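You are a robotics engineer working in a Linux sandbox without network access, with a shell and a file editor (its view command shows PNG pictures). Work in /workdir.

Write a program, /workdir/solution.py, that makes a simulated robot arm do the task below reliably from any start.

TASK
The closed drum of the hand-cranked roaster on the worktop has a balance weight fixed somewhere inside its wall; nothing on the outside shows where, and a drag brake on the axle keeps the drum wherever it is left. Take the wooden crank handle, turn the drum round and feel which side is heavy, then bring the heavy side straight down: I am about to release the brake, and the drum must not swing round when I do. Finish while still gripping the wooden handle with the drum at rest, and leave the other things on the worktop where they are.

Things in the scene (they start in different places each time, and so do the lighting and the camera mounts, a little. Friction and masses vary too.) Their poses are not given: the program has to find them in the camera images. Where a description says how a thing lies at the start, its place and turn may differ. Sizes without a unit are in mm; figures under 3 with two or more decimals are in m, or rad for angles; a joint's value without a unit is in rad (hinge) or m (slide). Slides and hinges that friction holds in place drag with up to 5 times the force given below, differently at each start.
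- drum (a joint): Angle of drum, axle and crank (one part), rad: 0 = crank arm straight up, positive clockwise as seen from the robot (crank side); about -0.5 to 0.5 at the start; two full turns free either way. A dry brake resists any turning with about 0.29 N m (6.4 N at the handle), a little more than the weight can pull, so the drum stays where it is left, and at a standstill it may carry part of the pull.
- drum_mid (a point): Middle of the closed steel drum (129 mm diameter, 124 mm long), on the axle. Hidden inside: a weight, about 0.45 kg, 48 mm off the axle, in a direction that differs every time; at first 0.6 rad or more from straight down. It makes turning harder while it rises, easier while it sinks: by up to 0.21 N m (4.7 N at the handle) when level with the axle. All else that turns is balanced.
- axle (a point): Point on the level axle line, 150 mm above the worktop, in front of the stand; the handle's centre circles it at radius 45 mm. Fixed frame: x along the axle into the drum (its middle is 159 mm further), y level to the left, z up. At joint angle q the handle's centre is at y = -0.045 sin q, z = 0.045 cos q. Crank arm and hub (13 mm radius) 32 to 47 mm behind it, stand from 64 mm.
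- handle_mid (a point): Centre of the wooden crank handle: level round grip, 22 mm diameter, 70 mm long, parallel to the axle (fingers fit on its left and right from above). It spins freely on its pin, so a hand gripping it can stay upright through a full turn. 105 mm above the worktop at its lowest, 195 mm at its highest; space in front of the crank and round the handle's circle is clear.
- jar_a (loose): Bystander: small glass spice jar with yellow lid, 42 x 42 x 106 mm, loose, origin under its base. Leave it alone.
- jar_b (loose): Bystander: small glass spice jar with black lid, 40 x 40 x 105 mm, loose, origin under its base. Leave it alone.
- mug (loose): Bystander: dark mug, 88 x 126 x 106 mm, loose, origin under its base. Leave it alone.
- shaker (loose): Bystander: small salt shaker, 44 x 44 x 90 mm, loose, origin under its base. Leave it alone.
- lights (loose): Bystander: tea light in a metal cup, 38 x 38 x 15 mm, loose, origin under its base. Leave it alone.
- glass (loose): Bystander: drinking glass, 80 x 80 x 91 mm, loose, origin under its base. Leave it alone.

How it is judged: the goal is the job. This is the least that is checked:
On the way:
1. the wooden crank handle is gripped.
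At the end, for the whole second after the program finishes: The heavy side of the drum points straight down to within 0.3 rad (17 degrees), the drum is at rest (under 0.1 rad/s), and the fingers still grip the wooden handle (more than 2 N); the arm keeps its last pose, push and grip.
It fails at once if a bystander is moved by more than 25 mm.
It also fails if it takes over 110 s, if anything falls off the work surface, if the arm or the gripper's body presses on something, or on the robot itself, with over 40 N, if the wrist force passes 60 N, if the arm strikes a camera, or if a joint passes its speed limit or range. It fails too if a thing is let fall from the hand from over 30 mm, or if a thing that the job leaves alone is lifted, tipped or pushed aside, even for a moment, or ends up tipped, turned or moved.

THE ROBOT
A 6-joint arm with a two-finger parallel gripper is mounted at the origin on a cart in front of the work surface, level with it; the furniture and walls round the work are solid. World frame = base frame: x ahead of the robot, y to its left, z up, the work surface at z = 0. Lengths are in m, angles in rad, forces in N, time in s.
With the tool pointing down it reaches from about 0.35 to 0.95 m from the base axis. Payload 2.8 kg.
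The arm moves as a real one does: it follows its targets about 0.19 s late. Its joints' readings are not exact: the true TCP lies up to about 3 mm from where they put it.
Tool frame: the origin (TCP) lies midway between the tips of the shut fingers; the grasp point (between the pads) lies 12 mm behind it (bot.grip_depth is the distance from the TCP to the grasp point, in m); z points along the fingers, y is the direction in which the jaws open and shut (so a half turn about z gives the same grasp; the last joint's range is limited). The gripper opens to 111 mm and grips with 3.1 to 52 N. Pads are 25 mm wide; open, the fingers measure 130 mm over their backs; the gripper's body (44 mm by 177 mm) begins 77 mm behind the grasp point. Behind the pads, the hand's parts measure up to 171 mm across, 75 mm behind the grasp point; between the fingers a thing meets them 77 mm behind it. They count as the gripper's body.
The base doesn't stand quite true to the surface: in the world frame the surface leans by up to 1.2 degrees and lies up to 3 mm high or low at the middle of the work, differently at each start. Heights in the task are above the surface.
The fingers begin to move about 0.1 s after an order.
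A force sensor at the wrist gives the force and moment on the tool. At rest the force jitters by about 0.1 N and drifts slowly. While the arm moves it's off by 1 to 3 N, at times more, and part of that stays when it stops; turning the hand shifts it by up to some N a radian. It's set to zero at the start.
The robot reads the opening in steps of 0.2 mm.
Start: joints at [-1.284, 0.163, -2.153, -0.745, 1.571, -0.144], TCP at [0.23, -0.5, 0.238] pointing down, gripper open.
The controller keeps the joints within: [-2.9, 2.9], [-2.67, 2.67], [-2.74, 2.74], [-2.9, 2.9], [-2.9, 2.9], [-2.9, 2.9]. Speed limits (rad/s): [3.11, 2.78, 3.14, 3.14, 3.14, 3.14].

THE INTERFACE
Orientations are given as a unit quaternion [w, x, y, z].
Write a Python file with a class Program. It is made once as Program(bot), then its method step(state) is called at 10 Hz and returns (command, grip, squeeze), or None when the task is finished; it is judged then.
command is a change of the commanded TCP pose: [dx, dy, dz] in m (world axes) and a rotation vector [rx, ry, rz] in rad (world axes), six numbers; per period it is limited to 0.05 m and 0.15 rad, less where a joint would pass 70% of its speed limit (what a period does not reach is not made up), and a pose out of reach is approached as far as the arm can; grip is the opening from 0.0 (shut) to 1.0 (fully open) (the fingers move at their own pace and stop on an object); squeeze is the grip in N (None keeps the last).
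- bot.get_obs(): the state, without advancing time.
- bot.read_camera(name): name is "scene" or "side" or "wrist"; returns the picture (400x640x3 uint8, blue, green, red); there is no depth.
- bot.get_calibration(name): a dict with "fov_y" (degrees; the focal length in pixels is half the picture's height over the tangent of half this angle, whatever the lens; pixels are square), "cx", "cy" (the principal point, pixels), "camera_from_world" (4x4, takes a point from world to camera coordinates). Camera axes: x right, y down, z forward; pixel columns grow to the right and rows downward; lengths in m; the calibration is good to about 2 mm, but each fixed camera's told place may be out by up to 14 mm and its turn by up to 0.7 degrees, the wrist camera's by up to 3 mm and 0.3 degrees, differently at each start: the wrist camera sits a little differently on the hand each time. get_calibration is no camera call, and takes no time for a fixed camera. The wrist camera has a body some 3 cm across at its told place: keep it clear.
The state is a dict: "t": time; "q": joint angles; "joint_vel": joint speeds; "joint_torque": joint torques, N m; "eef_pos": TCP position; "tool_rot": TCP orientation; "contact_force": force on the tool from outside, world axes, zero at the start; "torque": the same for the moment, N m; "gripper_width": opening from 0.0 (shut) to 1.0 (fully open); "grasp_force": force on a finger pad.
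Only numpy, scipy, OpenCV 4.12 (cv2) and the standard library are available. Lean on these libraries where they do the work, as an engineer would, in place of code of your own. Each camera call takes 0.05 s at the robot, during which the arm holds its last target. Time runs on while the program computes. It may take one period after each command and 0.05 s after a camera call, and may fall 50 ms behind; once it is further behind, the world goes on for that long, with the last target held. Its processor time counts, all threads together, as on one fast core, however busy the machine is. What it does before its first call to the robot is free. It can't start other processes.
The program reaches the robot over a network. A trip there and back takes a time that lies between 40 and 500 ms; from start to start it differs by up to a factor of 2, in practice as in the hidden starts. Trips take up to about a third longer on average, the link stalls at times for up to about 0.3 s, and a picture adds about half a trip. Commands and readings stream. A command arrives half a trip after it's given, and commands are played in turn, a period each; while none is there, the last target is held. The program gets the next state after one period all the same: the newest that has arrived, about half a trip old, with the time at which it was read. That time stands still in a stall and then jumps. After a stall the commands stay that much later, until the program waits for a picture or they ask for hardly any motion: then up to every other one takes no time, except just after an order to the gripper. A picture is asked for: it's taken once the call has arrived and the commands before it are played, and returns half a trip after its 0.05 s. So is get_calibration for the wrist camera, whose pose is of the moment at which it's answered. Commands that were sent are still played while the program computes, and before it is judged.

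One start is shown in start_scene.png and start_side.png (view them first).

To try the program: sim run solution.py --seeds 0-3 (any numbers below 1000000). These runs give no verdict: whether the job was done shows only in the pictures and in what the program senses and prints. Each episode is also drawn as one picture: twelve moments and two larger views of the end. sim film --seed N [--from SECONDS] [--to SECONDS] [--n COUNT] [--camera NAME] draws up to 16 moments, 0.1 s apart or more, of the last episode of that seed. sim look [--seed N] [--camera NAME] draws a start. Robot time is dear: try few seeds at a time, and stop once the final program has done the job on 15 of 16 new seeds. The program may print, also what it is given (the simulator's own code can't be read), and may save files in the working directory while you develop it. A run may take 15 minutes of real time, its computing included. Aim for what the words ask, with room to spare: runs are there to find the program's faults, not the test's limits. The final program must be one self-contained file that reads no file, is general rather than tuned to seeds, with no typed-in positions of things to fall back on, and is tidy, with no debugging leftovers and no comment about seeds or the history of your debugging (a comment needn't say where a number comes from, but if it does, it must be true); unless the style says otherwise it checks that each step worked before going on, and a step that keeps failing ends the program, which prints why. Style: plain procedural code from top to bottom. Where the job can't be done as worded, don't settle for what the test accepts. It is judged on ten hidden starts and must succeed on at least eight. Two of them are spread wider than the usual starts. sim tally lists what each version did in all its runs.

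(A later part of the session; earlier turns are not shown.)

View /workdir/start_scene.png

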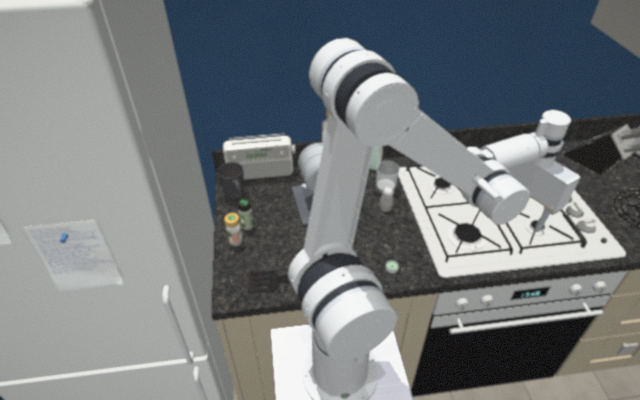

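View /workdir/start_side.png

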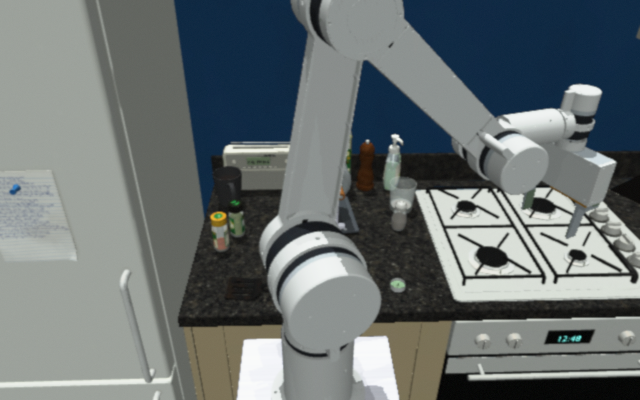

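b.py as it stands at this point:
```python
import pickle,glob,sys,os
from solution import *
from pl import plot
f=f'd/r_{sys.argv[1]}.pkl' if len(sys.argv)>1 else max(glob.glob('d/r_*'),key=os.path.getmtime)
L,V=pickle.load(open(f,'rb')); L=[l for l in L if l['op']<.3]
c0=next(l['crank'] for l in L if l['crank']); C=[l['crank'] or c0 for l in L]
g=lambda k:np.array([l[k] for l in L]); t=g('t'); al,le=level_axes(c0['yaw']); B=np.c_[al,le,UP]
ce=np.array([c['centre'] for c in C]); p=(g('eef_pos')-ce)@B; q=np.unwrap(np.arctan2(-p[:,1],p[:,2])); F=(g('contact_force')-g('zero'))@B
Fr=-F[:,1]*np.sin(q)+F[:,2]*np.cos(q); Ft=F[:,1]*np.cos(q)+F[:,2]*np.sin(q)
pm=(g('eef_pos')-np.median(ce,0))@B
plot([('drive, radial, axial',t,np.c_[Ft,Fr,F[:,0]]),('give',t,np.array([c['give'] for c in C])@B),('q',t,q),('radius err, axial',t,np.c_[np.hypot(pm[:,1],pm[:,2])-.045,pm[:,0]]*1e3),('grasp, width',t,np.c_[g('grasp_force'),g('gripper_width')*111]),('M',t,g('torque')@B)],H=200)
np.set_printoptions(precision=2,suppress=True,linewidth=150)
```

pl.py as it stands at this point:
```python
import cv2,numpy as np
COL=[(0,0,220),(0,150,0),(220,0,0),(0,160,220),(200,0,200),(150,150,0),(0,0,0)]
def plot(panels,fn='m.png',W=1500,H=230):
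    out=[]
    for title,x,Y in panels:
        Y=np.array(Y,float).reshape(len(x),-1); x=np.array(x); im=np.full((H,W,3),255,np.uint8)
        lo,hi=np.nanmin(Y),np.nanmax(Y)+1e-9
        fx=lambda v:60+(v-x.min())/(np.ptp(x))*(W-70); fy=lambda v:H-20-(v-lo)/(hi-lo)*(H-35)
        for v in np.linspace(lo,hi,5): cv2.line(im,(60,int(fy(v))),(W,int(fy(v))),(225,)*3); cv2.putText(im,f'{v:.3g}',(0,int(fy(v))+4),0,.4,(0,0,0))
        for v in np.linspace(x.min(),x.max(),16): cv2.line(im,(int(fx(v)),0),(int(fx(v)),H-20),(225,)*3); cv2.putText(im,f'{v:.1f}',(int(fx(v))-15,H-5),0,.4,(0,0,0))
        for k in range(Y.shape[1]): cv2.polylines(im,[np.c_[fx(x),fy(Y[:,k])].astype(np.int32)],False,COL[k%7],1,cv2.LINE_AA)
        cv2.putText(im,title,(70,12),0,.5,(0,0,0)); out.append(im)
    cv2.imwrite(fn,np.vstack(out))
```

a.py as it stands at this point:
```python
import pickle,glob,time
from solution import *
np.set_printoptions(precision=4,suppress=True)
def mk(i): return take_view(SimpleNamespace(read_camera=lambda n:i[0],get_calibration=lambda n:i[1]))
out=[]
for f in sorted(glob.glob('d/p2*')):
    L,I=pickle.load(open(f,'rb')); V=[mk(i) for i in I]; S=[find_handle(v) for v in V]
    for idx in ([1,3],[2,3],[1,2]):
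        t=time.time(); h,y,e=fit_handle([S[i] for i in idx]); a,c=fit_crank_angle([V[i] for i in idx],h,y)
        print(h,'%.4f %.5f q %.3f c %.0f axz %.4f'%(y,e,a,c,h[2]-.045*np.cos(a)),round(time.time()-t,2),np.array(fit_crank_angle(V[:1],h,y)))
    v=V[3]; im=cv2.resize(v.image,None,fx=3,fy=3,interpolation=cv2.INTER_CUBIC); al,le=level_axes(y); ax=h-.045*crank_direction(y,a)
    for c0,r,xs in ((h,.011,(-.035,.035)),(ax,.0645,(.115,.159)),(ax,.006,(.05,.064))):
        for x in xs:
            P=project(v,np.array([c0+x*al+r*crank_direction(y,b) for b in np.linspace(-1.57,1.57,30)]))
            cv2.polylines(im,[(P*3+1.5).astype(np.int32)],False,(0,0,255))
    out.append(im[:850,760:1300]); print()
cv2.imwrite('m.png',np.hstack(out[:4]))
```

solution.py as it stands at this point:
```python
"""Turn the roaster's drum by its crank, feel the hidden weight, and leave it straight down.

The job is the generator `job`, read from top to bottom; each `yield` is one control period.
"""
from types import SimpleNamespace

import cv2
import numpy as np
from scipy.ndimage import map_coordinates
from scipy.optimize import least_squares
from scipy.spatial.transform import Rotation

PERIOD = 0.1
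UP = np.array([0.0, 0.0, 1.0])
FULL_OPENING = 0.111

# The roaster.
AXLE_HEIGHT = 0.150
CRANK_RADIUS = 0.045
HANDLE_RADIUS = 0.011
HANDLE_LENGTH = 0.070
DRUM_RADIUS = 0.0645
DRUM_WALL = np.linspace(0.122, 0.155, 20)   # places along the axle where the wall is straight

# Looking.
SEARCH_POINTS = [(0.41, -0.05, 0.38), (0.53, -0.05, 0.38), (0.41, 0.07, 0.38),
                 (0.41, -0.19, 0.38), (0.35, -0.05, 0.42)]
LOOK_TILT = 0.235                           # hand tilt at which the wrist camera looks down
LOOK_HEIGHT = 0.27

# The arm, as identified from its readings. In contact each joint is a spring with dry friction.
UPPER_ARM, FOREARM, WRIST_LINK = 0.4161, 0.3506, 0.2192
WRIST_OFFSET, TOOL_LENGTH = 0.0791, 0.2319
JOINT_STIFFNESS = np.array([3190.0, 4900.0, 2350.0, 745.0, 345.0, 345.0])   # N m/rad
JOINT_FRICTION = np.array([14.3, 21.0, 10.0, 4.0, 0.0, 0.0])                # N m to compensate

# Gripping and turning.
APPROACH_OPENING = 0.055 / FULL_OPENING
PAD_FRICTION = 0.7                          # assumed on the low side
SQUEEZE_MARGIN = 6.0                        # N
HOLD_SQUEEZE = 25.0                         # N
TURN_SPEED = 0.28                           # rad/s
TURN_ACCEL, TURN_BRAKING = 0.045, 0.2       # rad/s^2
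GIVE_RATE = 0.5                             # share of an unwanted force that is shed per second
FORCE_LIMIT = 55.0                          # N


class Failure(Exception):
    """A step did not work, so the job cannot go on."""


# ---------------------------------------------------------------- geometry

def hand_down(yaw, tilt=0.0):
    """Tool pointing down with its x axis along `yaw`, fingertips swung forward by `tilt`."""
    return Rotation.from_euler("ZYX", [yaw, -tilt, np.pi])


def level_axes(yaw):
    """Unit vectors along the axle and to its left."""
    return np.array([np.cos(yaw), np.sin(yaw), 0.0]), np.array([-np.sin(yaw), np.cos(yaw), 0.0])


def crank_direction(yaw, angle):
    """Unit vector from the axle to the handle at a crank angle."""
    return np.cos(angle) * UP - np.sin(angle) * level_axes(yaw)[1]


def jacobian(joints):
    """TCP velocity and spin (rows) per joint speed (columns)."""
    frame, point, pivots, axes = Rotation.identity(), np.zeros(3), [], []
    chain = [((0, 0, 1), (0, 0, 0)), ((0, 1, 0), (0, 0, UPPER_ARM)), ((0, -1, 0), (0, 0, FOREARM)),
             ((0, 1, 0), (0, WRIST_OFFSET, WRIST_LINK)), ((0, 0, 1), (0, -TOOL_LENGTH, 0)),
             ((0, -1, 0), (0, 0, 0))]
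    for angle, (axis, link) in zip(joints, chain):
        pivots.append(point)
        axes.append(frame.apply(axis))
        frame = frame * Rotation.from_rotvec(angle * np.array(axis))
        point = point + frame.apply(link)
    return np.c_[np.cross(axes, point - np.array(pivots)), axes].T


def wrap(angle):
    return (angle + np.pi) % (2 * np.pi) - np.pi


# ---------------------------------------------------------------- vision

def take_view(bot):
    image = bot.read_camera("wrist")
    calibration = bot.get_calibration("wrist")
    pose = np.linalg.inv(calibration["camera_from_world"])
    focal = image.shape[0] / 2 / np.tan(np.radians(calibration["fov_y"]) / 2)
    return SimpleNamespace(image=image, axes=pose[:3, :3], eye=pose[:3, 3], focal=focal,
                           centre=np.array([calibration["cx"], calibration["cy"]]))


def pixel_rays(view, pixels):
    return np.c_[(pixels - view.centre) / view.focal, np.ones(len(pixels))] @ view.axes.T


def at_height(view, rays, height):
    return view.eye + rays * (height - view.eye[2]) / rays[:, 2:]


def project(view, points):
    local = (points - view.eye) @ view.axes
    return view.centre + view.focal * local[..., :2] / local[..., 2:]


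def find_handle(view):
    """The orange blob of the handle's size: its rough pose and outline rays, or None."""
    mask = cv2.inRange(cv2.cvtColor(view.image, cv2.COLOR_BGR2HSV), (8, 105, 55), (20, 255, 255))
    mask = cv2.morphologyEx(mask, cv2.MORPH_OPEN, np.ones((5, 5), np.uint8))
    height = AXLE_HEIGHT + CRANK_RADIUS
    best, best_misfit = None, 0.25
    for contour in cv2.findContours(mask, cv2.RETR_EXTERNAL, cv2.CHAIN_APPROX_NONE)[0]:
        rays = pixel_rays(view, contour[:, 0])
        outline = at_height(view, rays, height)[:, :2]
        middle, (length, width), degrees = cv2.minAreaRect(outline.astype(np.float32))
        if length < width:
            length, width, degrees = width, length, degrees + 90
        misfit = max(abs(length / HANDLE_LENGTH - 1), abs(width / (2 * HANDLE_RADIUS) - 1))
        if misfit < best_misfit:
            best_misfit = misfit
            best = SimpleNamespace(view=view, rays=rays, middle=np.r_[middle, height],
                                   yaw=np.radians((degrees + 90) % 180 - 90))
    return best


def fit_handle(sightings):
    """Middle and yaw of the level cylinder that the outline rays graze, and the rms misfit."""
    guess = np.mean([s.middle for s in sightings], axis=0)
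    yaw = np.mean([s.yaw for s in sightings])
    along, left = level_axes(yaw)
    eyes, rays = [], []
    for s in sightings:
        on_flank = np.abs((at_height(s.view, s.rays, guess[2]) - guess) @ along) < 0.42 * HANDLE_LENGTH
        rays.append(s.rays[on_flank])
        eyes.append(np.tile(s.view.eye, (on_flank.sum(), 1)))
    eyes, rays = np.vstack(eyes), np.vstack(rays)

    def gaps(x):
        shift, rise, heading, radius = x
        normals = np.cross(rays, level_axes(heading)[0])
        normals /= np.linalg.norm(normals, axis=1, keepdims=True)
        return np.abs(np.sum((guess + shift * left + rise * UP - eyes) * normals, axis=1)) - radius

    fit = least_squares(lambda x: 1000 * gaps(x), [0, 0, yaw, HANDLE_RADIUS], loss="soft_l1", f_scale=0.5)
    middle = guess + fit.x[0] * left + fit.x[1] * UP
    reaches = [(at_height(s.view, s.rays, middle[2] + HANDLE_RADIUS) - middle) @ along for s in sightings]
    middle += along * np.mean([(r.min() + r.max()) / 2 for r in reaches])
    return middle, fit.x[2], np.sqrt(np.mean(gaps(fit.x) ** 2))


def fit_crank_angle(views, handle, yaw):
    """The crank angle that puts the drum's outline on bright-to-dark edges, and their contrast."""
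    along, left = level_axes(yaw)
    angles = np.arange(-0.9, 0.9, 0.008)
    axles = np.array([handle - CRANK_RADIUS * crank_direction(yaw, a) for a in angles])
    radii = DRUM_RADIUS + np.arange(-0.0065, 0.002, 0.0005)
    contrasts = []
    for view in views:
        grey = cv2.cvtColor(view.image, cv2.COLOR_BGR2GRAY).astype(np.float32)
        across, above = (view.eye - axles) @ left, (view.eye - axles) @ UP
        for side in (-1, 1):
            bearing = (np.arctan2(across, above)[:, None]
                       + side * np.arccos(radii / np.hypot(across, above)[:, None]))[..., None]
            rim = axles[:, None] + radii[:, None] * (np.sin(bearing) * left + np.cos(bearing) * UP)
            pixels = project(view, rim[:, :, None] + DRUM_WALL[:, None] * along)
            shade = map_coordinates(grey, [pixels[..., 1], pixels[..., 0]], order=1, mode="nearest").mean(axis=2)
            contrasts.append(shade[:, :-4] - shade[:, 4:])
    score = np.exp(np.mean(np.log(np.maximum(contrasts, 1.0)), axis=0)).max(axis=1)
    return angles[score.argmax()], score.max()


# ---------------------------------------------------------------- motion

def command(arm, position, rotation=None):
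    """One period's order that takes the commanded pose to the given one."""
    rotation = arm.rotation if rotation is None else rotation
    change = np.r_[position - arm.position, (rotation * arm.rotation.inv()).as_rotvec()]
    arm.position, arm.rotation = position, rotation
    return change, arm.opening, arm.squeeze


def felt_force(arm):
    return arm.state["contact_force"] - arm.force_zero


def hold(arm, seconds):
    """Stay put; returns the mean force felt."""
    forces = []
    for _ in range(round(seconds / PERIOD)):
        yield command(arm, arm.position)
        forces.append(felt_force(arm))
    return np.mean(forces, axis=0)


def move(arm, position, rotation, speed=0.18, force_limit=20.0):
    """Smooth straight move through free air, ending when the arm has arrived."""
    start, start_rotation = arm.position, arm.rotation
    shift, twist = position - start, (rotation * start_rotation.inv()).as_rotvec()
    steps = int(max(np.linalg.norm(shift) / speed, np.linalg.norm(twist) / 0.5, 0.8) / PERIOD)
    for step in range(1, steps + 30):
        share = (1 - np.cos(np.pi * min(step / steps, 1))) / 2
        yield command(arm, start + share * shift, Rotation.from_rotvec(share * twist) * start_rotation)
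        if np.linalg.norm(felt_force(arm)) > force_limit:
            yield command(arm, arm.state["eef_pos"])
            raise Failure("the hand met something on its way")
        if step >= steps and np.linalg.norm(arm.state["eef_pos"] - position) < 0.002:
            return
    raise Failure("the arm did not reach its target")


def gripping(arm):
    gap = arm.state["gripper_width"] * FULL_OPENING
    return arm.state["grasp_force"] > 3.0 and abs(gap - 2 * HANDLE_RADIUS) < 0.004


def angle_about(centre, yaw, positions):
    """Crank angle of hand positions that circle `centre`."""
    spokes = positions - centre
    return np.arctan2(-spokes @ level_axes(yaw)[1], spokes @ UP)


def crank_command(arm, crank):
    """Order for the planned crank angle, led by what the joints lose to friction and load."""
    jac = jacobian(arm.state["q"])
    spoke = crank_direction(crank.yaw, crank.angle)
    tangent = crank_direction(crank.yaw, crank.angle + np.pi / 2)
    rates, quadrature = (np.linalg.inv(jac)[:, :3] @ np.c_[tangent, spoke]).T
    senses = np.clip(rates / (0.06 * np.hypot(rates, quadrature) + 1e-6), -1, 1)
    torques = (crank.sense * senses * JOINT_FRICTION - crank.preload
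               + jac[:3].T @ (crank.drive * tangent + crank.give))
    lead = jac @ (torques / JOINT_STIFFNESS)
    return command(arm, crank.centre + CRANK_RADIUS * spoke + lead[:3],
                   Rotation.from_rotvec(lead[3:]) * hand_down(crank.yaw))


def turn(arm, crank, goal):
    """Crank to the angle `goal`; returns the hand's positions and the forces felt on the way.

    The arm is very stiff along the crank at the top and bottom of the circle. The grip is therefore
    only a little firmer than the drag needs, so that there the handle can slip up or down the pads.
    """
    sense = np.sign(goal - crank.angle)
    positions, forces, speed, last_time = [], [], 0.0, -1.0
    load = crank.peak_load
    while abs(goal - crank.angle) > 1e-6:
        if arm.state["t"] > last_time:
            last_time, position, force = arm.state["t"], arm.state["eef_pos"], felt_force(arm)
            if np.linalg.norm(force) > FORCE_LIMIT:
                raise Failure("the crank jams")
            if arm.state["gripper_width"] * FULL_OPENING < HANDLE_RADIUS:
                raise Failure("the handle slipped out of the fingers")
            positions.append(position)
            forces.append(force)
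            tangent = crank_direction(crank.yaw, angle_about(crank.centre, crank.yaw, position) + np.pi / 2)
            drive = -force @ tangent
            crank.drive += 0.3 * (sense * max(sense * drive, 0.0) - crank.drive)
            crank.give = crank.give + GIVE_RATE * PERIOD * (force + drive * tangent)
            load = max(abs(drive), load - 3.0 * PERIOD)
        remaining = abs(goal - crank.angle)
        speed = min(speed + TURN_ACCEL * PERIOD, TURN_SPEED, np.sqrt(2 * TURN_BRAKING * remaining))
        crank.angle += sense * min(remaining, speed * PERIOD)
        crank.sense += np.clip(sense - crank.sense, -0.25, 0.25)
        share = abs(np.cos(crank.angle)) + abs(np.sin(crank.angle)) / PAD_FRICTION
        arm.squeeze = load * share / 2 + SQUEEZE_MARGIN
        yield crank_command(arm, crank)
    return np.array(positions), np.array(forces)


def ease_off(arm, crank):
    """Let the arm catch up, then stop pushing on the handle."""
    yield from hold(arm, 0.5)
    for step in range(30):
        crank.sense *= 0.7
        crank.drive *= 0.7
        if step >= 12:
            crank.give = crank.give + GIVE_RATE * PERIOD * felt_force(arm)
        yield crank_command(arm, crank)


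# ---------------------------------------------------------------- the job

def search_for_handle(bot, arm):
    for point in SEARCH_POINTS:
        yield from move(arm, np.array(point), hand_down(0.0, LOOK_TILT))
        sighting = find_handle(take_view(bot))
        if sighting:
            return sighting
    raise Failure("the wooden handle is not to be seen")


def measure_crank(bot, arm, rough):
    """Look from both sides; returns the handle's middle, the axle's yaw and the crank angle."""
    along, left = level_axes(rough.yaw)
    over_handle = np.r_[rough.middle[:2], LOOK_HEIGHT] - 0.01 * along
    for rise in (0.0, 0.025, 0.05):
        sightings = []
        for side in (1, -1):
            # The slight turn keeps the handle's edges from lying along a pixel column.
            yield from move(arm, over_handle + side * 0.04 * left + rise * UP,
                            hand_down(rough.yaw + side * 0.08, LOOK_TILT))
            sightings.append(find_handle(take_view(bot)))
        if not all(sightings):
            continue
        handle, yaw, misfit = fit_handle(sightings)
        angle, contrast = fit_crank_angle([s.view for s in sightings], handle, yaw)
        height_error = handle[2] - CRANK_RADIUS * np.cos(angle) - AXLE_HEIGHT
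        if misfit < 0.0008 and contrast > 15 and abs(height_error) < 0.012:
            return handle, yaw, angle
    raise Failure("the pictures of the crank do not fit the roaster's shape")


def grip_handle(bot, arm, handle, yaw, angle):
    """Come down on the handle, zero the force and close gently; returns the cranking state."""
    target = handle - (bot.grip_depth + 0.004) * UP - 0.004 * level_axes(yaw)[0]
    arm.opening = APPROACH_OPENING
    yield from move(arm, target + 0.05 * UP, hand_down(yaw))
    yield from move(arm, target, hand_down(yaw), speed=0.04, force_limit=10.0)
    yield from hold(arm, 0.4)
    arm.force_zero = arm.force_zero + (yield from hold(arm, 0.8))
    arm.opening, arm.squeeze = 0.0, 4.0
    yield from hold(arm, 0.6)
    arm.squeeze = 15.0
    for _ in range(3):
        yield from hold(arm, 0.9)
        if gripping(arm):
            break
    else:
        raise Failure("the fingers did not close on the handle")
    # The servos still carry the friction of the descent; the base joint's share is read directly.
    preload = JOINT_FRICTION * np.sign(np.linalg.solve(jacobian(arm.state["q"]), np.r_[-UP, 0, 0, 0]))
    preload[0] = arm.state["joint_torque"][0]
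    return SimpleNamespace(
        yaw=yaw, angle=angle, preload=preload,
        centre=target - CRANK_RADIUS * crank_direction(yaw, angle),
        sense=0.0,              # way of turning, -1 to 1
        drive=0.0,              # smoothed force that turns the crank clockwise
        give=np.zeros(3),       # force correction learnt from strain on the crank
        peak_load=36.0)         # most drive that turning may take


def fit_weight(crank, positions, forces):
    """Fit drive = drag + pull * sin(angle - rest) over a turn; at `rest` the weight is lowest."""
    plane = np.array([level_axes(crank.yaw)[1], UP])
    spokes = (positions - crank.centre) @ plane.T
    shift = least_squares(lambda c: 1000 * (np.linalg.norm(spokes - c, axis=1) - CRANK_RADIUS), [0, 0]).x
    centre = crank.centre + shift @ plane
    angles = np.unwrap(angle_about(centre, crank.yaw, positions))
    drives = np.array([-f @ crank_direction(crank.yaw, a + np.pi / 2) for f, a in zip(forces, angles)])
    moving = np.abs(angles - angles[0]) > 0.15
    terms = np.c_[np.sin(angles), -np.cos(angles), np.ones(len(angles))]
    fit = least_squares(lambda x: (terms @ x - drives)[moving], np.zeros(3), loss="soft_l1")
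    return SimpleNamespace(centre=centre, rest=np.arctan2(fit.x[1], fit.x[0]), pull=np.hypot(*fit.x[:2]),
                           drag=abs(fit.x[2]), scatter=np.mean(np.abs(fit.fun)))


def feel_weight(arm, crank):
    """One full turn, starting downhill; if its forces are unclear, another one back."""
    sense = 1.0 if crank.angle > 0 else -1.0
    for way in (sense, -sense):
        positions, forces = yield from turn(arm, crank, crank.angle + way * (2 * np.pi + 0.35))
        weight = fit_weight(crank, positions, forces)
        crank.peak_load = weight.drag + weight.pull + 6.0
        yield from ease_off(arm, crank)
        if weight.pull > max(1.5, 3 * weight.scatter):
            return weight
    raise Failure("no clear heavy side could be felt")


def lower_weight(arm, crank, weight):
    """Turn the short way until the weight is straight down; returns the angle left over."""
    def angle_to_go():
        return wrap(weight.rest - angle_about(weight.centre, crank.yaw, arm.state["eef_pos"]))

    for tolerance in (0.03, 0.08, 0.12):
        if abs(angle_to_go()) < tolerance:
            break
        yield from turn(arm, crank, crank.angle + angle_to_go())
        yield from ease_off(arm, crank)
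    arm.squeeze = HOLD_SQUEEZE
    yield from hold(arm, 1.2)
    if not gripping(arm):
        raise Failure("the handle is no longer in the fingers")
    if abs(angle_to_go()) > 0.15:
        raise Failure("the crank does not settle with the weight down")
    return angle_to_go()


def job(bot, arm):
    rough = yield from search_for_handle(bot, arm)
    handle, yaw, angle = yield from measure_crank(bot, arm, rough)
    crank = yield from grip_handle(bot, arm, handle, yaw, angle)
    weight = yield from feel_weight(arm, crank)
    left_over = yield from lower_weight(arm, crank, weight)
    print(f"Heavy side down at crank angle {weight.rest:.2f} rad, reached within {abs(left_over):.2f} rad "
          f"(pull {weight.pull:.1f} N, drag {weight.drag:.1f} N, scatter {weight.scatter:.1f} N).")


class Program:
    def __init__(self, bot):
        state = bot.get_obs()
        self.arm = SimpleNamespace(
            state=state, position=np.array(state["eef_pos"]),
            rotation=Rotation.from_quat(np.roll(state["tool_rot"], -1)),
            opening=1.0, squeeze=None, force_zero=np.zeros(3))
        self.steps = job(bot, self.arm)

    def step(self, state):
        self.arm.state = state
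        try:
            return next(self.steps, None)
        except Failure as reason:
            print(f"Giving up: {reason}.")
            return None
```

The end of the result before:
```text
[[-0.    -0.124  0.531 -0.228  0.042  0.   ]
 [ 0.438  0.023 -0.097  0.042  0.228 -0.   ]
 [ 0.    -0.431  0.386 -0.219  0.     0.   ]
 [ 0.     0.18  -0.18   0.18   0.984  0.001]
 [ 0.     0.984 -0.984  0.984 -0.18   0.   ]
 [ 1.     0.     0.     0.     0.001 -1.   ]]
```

```bash
cd /workdir; sim run dev.py --seeds 5; python3 b.py
```

View /workdir/m.png

```text
seed 5: ran (63.03 s)
  peaks (forces smoothed over 0.04 s; joint_speed as a share of its limit): {'wrist_N': 25.84, 'joint_speed': 0.32}
  printed:
    Heavy side down at crank angle -2.64 rad, reached within 0.01 rad (pull 5.2 N, drag 17.6 N, scatter 0.2 N).
    d/r_49870.pkl
seed 5 drawn, picture: /workdir/pics/film_13_5.png
1 run
```

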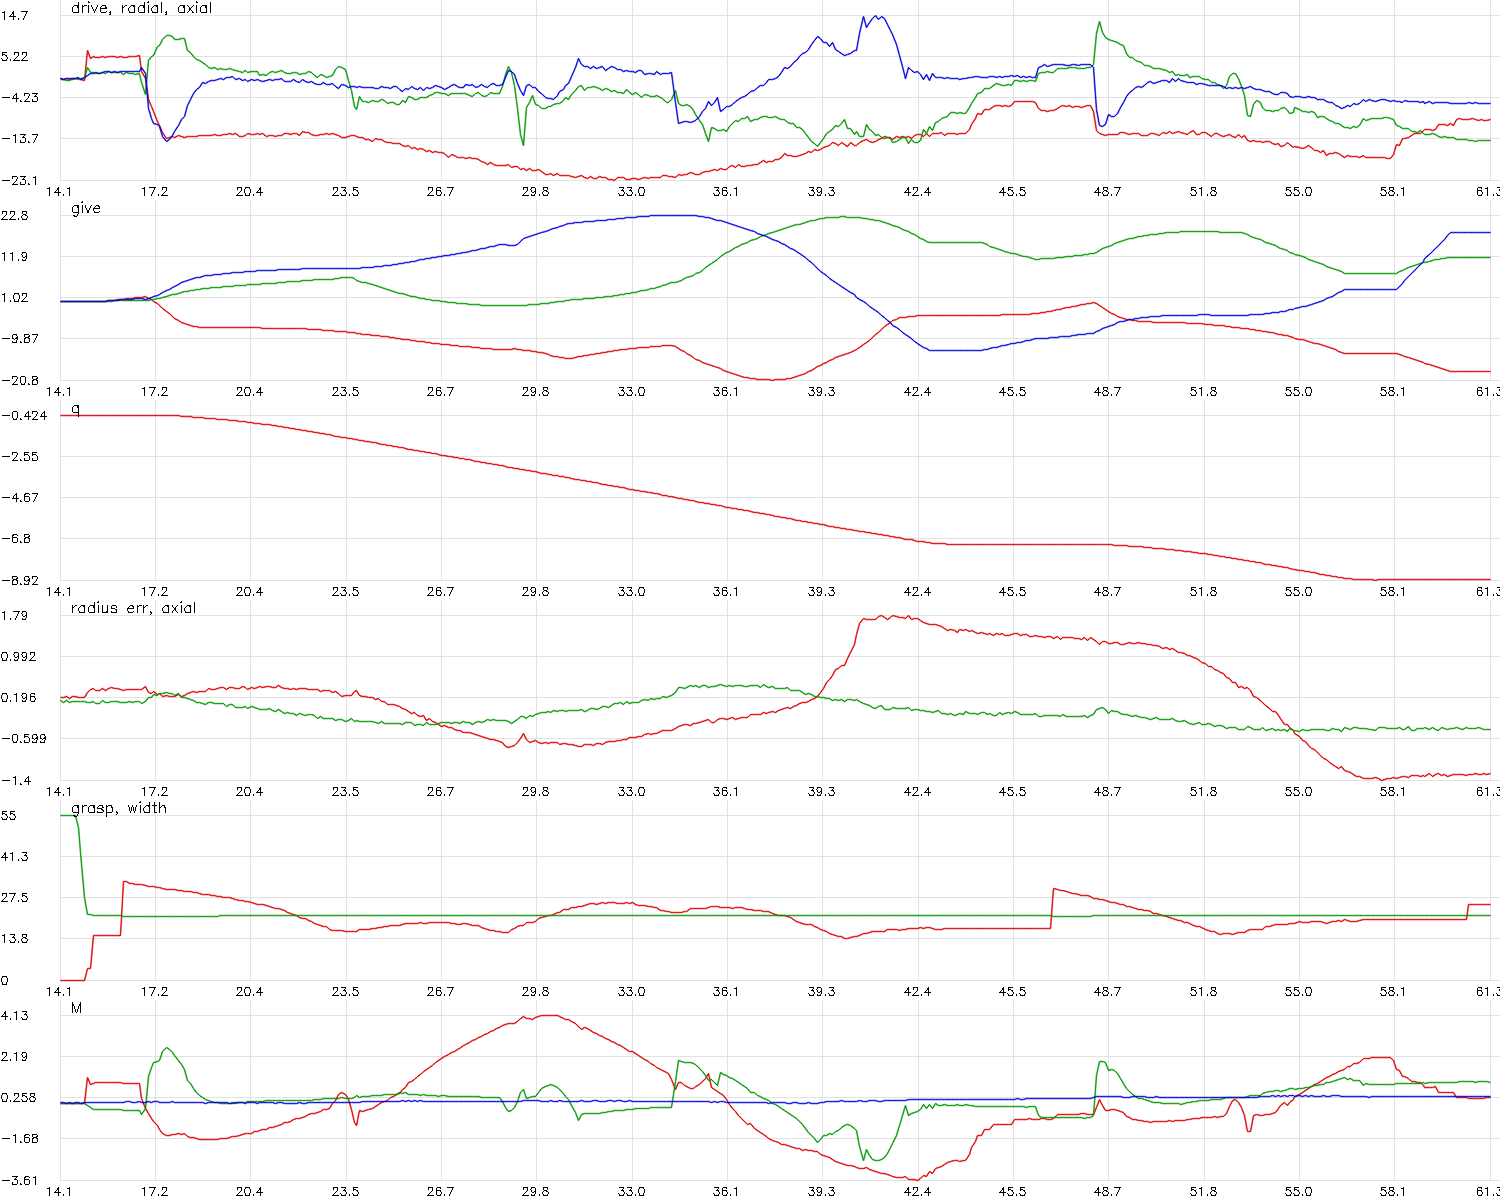

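```bash
cd /workdir; python3 - <<'E'
s=open('solution.py').read()
s=s.replace('''then stop pushing on the handle."""''','''then stop pushing and lighten the grip to shed the strain."""''')
s=s.replace('''        if step >= 12:
''','''        if step >= 12:
            arm.squeeze = max(arm.squeeze - 4.0, LIGHT_SQUEEZE)
''')
s=s.replace("HOLD_SQUEEZE = 25.0                         # N","LIGHT_SQUEEZE, HOLD_SQUEEZE = 4.0, 18.0     # N").replace("0.0, 4.0\n","0.0, LIGHT_SQUEEZE\n").replace("arm.squeeze = 15.0","arm.squeeze = HOLD_SQUEEZE")
open('solution.py','w').write(s)
E
cat solution.py tail.txt > dev.py; rm d/r_*; sim run dev.py --seeds 0-3
cat > c.py <<'E'
import pickle,glob,sys,os
from solution import *
from pl import plot
P=[]
for f in ([f'd/r_{a}.pkl' for a in sys.argv[1:]] or sorted(glob.glob('d/r_*'))):
    L,V=pickle.load(open(f,'rb')); L=[l for l in L if l['op']<.3]
    c0=next(l['crank'] for l in L if l['crank'])
    g=lambda k:np.array([l[k] for l in L]); t=g('t'); al,le=level_axes(c0['yaw']); B=np.c_[al,le,UP]
    p=(g('eef_pos')-c0['centre'])@B; q=np.unwrap(np.arctan2(-p[:,1],p[:,2])); F=(g('contact_force')-g('zero'))@B
    Fr=-F[:,1]*np.sin(q)+F[:,2]*np.cos(q); Ft=F[:,1]*np.cos(q)+F[:,2]*np.sin(q); re=np.hypot(p[:,1],p[:,2])*1e3-45; w=g('gripper_width')*111
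    P.append((f+' drive(r) radial(g) axial(b) radius err x5 (orange) gap-22 (magenta) q (cyan)',t[12:],np.c_[Ft,Fr,F[:,0],re*5,w-22,q][12:]))
    print(f,len(V),'c',c0['centre'].round(3),'yaw %.2f q0 %.2f'%(c0['yaw'],c0['angle']),'rad err %.1f %.1f'%(re.min(),re.max()),'gap %.1f'%w[15:].max(),'Fend',F[-1].round(1),'grip',round(L[-1]['grasp_force'],1),'q3 %.2f'%g('q')[:,2].min())
plot(P[:6],H=260)
E
python3 c.py
```

View /workdir/m.png

```text
seed 0: ran (58.95 s)
  peaks (forces smoothed over 0.04 s; joint_speed as a share of its limit): {'wrist_N': 36.01, 'joint_speed': 0.31}
  printed:
    Heavy side down at crank angle 1.50 rad, reached within 0.00 rad (pull 5.0 N, drag 22.3 N, scatter 0.2 N).
    d/r_1489.pkl
seed 1: ran (62.7 s)
  peaks (forces smoothed over 0.04 s; joint_speed as a share of its limit): {'wrist_N': 29.74, 'joint_speed': 0.3}
  printed:
    Heavy side down at crank angle -2.79 rad, reached within 0.00 rad (pull 4.6 N, drag 17.6 N, scatter 0.3 N).
    d/r_21168.pkl
seed 2: ran (70.25 s)
  peaks (forces smoothed over 0.04 s; joint_speed as a share of its limit): {'wrist_N': 36.0, 'joint_speed': 0.25}
  printed:
    Heavy side down at crank angle 2.22 rad, reached within 0.01 rad (pull 4.5 N, drag 18.8 N, scatter 0.3 N).
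    d/r_15407.pkl
seed 3: ran (64.48 s)
  peaks (forces smoothed over 0.04 s; joint_speed as a share of its limit): {'wrist_N': 33.65, 'joint_speed': 0.28}
  printed:
    Heavy side down at crank angle -2.90 rad, reached within 0.03 rad (pull 4.3 N, drag 22.5 N, scatter 0.2 N).
    d/r_54048.pkl
seed 0 drawn, picture: /workdir/pics/film_17_0.png
seed 1 drawn, picture: /workdir/pics/film_17_1.png
seed 2 drawn, picture: /workdir/pics/film_17_2.png
seed 3 drawn, picture: /workdir/pics/film_17_3.png
4 run
d/r_1489.pkl 3 c [ 0.431 -0.042  0.136] yaw -0.27 q0 0.31 rad err -1.0 1.7 gap 21.7 Fend [5.8 0.5 3.7] grip 18.0 q3 -2.63
d/r_15407.pkl 7 c [0.468 0.069 0.133] yaw -0.23 q0 0.10 rad err -1.4 1.3 gap 21.7 Fend [ 0.9 -0.5  6.1] grip 18.0 q3 -2.53
d/r_21168.pkl 3 c [ 0.487 -0.017  0.132] yaw 0.25 q0 -0.18 rad err -4.4 3.3 gap 21.9 Fend [-6.4  3.2  2.7] grip 18.0 q3 -2.48
d/r_54048.pkl 3 c [ 0.459 -0.12   0.129] yaw 0.04 q0 -0.40 rad err -1.2 0.9 gap 21.9 Fend [-5.6  4.6  1.8] grip 18.0 q3 -2.52
```

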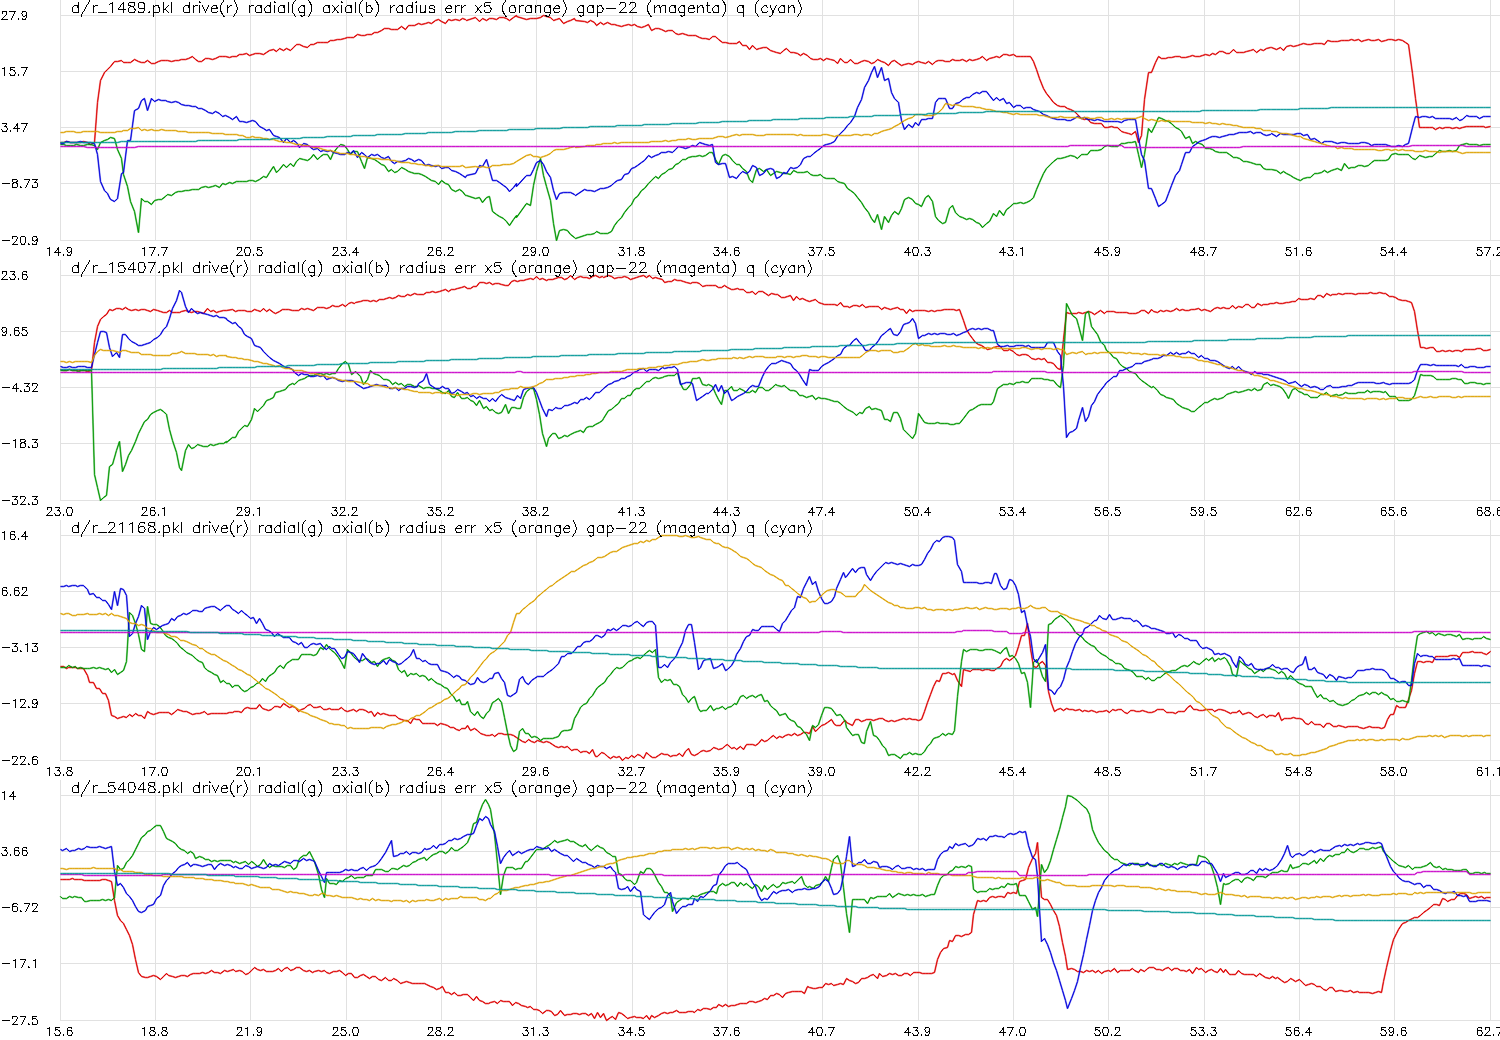

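```bash
cd /workdir; cat > e.py <<'E'
import pickle,glob,sys
from solution import *
np.set_printoptions(precision=4,suppress=True,linewidth=160)
for f in sorted(glob.glob('d/r_*')):
    L,V=pickle.load(open(f,'rb')); S=[find_handle(v) for v in V]; print(f,[s is not None for s in S])
    for i in range(1,len(V)-1,2):
        if S[i] and S[i+1]:
            h,y,e=fit_handle(S[i:i+2]); a,c=fit_crank_angle(V[i:i+2],h,y); print('  ',h,'%.4f %.5f q %.3f c %.0f axz %.4f'%(y,e,a,c,h[2]-.045*np.cos(a)))
V=pickle.load(open('d/r_15407.pkl','rb'))[1]+pickle.load(open('d/r_21168.pkl','rb'))[1][1:]
def ov(v):
    im=v.image.copy(); s=find_handle(v)
    if s:
        for p in project(v,v.eye+s.rays).round().astype(int): im[p[1],p[0]]=(0,255,0)
    return im
cv2.imwrite('m.png',np.vstack([np.hstack([ov(v) for v in V[i:i+3]]) for i in (0,3,6)]))
E
python3 e.py; for n in 1489 21168 54048; do python3 k3.py d/r_$n.pkl | sed -n 3,12p; done
python3 - <<'E'
import pickle,numpy as np
np.set_printoptions(precision=1,suppress=True,linewidth=160)
for n in (15407,21168):
  L=pickle.load(open(f'/workdir/d/r_{n}.pkl','rb'))[0]; i=next(k for k,l in enumerate(L) if l['op']<.3)
  for l in L[i-20:i+36:2]: print(round(l['t'],1),l['joint_torque'],l['contact_force'],round(l['gripper_width']*111,1),round(l['grasp_force']),(l['eef_pos']-L[i]['cmd'])*1e3)
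  print()
E
```

View /workdir/m.png

```text
d/r_1489.pkl [True, True, True]
   [ 0.4312 -0.0563  0.194 ] -0.2707 0.00030 q 0.308 c 56 axz 0.1511
d/r_15407.pkl [True, True, True, True, True, True, True]
   [0.4707 0.064  0.1945] -0.2359 0.00317 q 0.100 c 54 axz 0.1497
   [0.471  0.0639 0.1939] -0.2354 0.00333 q 0.100 c 50 axz 0.1491
   [0.4711 0.0637 0.1936] -0.2347 0.00035 q 0.100 c 45 axz 0.1489
d/r_21168.pkl [True, True, True]
   [ 0.4885 -0.0078  0.1916] 0.2462 0.00024 q -0.180 c 39 axz 0.1474
d/r_54048.pkl [True, True, True]
   [ 0.4626 -0.1025  0.1861] 0.0391 0.00034 q -0.404 c 53 axz 0.1447
1 (np.float64(4.769501040120444), np.float64(0.7800000000000002), array([1502.628, -114.866,   -9.578]))
   fric [14.911 14.899 -1.079 -0.366] 0.24279687033824618
2 (np.float64(5.644811038849879), np.float64(0.6000000000000001), array([1217.296,  -24.83 , -255.024, -234.488,  116.284]))
   fric [ 22.333  -2.038  -1.043 -99.427 -66.615  25.44 ] 0.3826204601306956
3 (np.float64(2.9047133976440755), np.float64(0.5900000000000001), array([736.066, 103.065,  33.103,  -1.378]))
   fric [10.244 28.001 -1.037 18.215  4.359] 0.22382276553127514
4 (np.float64(1.3654714567721418), np.float64(0.55), array([ 94.491, -88.324,  -4.884]))
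   fric [ 3.984 -0.921 -0.936 -4.105] 0.08615046102512912
5 (np.float64(0.9340748819790441), np.float64(0.55), array([-821.77 ,   -4.777,   -5.436]))
   fric [ 0.652 27.002 -0.877 -0.093] 0.49760309098344574
1 (np.float64(2.4503509208173297), np.float64(0.55), array([1929.637, -391.026,   11.533]))
   fric [14.912 25.987 -1.043 -0.07 ] 0.27313771967853356
2 (np.float64(5.68187576941021), np.float64(0.55), array([1916.169,  614.517,  714.615,  464.858, -420.87 ]))
   fric [  22.255   -7.751   -0.797 -163.147 -126.752   75.534] 0.7761354000671637
3 (np.float64(4.2507197897173175), np.float64(0.6000000000000001), array([673.785, 472.25 ,  33.542,  -1.624]))
   fric [ 10.942 -10.884  -1.013  18.706   4.192] 0.27218696485376964
4 (np.float64(1.694287276166568), np.float64(0.9400000000000004), array([-11.412,  14.993,  -5.036]))
   fric [ 3.697 -5.095 -0.78  -4.438] 0.6490006019994535
5 (np.float64(0.6433374530522634), np.float64(0.55), array([-351.378,  -10.744,    2.502]))
   fric [ 1.011  4.478 -1.033  0.04 ] 0.06352189188278042
1 (np.float64(2.6379643390741885), np.float64(0.7900000000000003), array([2384.899, -257.934,    2.621]))
   fric [14.959 29.158 -1.038 -0.255] 0.22379981494801118
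2 (np.float64(5.2091340350037445), np.float64(0.55), array([1942.388, -348.704, -317.365, -368.02 ,  210.868]))
   fric [ 23.275 -26.953  -1.005 -91.861 -62.767  27.448] 0.4514374285450421
3 (np.float64(2.7522638573640523), np.float64(0.7400000000000002), array([901.318,  79.173,  18.193,  -2.803]))
   fric [10.241  6.685 -1.061 18.41   4.15 ] 0.26686853344406486
4 (np.float64(1.3781406073726508), np.float64(0.9400000000000004), array([-71.293,  21.619,  -3.38 ]))
   fric [ 4.127 -6.046 -0.904 -4.277] 0.12879555022804062
5 (np.float64(2.4130808455893007), np.float64(0.55), array([-210.642,  126.114,   -1.039]))
   fric [ -1.097 321.25   -0.477  -1.097] 0.3897847922844936
19.8 [14.6 13.8  4.  -9.1  0.9 -0.7] [-0.4 -1.   0.2] 55.0 0 [ 1.6 -0.5 40.3]
20.0 [14.5 10.3  3.4 -9.   0.9 -0.7] [-0.4 -0.1  1. ] 55.0 0 [ 0.6 -0.4 27.8]
20.2 [14.5  4.6  3.1 -8.9  0.9 -0.7] [ 0.5  0.2 -0.4] 55.0 0 [ 0.2 -0.4 14.5]
20.4 [14.4 -1.4  2.9 -8.7  0.9 -0.7] [-0.2 -0.1 -0. ] 55.0 0 [-0.  -0.4  5.3]
20.6 [14.4 -2.9  2.7 -8.5  0.9 -0.7] [-0.3  0.2 -0.3] 55.0 0 [-0.  -0.4  1.2]
20.8 [14.3  3.8  2.3 -8.5  0.9 -0.7] [ 0.  -0.2 -0. ] 55.0 0 [ 0.3 -0.4  1.1]
21.0 [14.3  7.4  2.3 -8.5  0.9 -0.7] [0.  0.1 0. ] 55.0 0 [ 0.3 -0.4  1.1]
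21.2 [14.3  3.9  2.3 -8.4  0.9 -0.7] [-0.4  0.5 -0.1] 55.0 0 [ 0.2 -0.4  0.8]
21.4 [14.2  3.   2.2 -8.4  0.9 -0.7] [ 0.1 -0.1 -0.3] 55.0 0 [ 0.1 -0.4  0.4]
21.6 [14.2  3.   2.2 -8.4  0.9 -0.7] [ 0.3  0.1 -0.1] 55.0 0 [ 0.  -0.4  0.3]
21.8 [14.1  3.   2.1 -8.3  0.9 -0.7] [ 0.2 -0.1 -0.1] 55.0 0 [ 0.1 -0.4  0.4]
22.0 [14.1  3.   2.1 -8.3  0.9 -0.7] [ 0.1  0.1 -0.1] 55.0 0 [ 0.  -0.4  0.3]
22.2 [14.1  3.   2.  -8.2  0.9 -0.7] [ 0.3 -0.  -0.1] 55.0 0 [ 0.1 -0.4  0.4]
22.4 [14.   3.   2.  -8.2  0.9 -0.7] [-0.1 -0.  -0.2] 43.6 0 [ 0.1 -0.4  0.4]
22.6 [14.   3.   2.  -8.2  0.7 -0.7] [0.7 0.2 0.1] 21.9 4 [ 0.1 -0.3  0.4]
22.8 [14.   3.   2.  -8.2  0.7 -0.7] [ 0.6  0.1 -0.4] 21.4 18 [ 0.1 -0.3  0.3]
23.0 [14.   3.   2.  -8.2  0.7 -0.7] [ 0.9  0.1 -0.2] 21.4 18 [ 0.1 -0.3  0.4]
23.2 [14.   3.   1.9 -8.2  0.7 -0.7] [ 0.7  0.  -0.3] 21.4 18 [ 0.1 -0.3  0.4]
23.4 [14.   3.   2.  -8.2  0.7 -0.7] [ 0.6 -0.2 -0.1] 21.4 18 [ 0.1 -0.3  0.3]
23.6 [14.   3.   2.  -8.2  0.7 -0.7] [ 0.8 -0.1 -0.4] 21.4 18 [ 0.1 -0.3  0.4]
23.8 [  3.6 -12.2   5.3  -7.    0.7  -0.7] [ 0.9 -0.2 -0.2] 21.4 26 [ 0.1 -0.3  0.4]
24.0 [-18.3 -46.9   8.8  -5.1   0.5  -0.8] [ 0.7 -0.  -0.2] 21.4 26 [ 0.1 -0.3  0.4]
24.2 [-19.8 -53.1   8.3  -6.   -1.5  -0.6] [ 10.  12. -28.] 21.4 26 [-0.  -0.4  0.9]
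24.4 [-21.4 -55.5   7.7  -6.5  -1.9  -0.8] [ 13.4  14.1 -30.1] 21.4 25 [-0.1 -0.4  0.9]
24.6 [-22.4 -55.7   7.   -6.6  -2.3  -0.8] [  9.6  16.  -22.2] 21.4 25 [-0.1 -0.4  0.9]
24.8 [-22.7 -54.6   5.6  -6.1  -3.3  -0.8] [  8.4  16.1 -18.1] 21.4 25 [-0.2 -0.9  0.8]
25.0 [-22.5 -49.5   5.2  -5.7  -4.2  -0.8] [ 12.9  15.9 -23.1] 21.4 25 [-0.4 -1.6  0.8]
25.2 [-22.6 -49.4   4.   -5.3  -4.8  -0.6] [ 12.   15.9 -18.7] 21.4 25 [-0.6 -2.5  0.6]

10.6 [14.8 13.2  4.1 -9.  -0.9  0.7] [ 1.5  0.1 -1.1] 55.0 0 [ 1.8 -0.7 41.4]
10.8 [14.9  9.6  3.6 -9.  -0.9  0.7] [-0.6  1.8  0.5] 55.0 0 [ 0.6 -0.5 28.3]
11.0 [14.9  4.4  3.4 -8.9 -0.9  0.7] [-0.1  0.3  0.3] 55.0 0 [ 0.2 -0.4 16. ]
11.2 [14.9 -1.8  3.2 -8.7 -0.9  0.7] [0.  0.9 0.1] 55.0 0 [ 0.1 -0.4  5.7]
11.4 [15.  -3.7  3.  -8.5 -0.9  0.7] [ 0.5  0.6 -0.3] 55.0 0 [ 0.  -0.4  1.3]
11.6 [15.   2.9  2.6 -8.5 -0.9  0.7] [ 0.3  0.4 -0. ] 55.0 0 [ 0.3 -0.5  1.1]
11.8 [15.   6.1  2.6 -8.5 -0.9  0.7] [0.4 0.3 0. ] 55.0 0 [ 0.3 -0.4  1.1]
12.0 [15.1  4.   2.6 -8.5 -0.9  0.7] [0.7 0.1 0.1] 55.0 0 [ 0.2 -0.4  0.9]
12.2 [15.1  2.2  2.5 -8.5 -0.9  0.7] [0.5 0.4 0.1] 55.0 0 [ 0.1 -0.4  0.3]
12.4 [15.1  2.3  2.5 -8.5 -0.9  0.7] [0.3 0.3 0.2] 55.0 0 [ 0.1 -0.4  0.4]
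12.6 [15.1  2.3  2.4 -8.5 -0.9  0.7] [0.5 0.3 0.3] 55.0 0 [ 0.1 -0.4  0.4]
12.8 [15.2  2.3  2.4 -8.5 -0.9  0.7] [0.2 0.6 0.2] 55.0 0 [ 0.1 -0.4  0.3]
13.0 [15.2  2.3  2.3 -8.4 -0.9  0.7] [0.4 0.2 0.1] 54.2 0 [ 0.1 -0.4  0.3]
13.2 [15.2  2.3  2.3 -8.4 -0.9  0.7] [0.3 0.3 0. ] 31.6 0 [ 0.  -0.4  0.3]
13.4 [15.3  2.3  2.2 -7.2  0.5  0.7] [ 3.5 -7.  -0.3] 24.5 4 [ 0.3 -1.4  0.8]
13.6 [15.2  2.3  2.2 -6.8  1.7  0.7] [ 9.8 -4.9 -5.3] 21.4 18 [ 0.3 -2.   0.9]
13.8 [15.2  2.3  2.2 -6.8  1.7  0.7] [ 9.4 -4.9 -5.5] 21.4 18 [ 0.4 -2.   0.9]
14.0 [15.2  2.3  2.2 -6.8  1.7  0.7] [ 9.7 -5.2 -5.5] 21.4 18 [ 0.3 -2.   0.9]
14.2 [15.2  2.3  2.2 -6.8  1.7  0.7] [ 9.5 -4.9 -5.5] 21.4 18 [ 0.3 -2.   0.8]
14.4 [15.2  2.3  2.2 -6.8  1.7  0.7] [ 9.5 -5.2 -5.7] 21.4 28 [ 0.4 -2.   0.8]
14.6 [  8.1 -12.6   6.3  -4.8   2.    0.7] [ 9.6 -5.1 -5.6] 21.4 28 [ 0.3 -2.   0.9]
14.8 [ 14.5 -12.2   3.4  -5.2   2.5   0.8] [ 8.8 -7.9 -5.4] 21.4 28 [ 0.3 -2.   0.8]
15.0 [18.8 -9.3  0.6 -6.1  2.8  0.9] [ 8.6 -9.1 -5.3] 21.4 27 [ 0.4 -1.9  0.8]
15.2 [21.1 -6.5 -0.4 -6.4  3.   0.8] [  8.2 -10.   -5. ] 21.4 27 [ 0.4 -1.9  0.8]
15.4 [23.7 -3.2 -1.5 -6.4  3.3  0.8] [  7.8 -11.3  -5. ] 21.4 27 [ 0.3 -1.9  0.8]
15.6 [22.1  1.2 -1.6 -6.6  3.7  0.8] [ 10.6 -13.5  -4.5] 21.4 27 [ 0.2 -1.5  0.7]
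15.8 [22.8  5.7 -1.7 -6.8  3.9  0.8] [ 11.2 -13.8  -4.8] 21.4 27 [ 0.1 -0.9  0.6]
16.0 [22.3  6.1 -2.4 -7.1  3.8  0.9] [ 10.1 -13.8  -2.5] 21.4 26 [-0.2  0.1  0.4]
```

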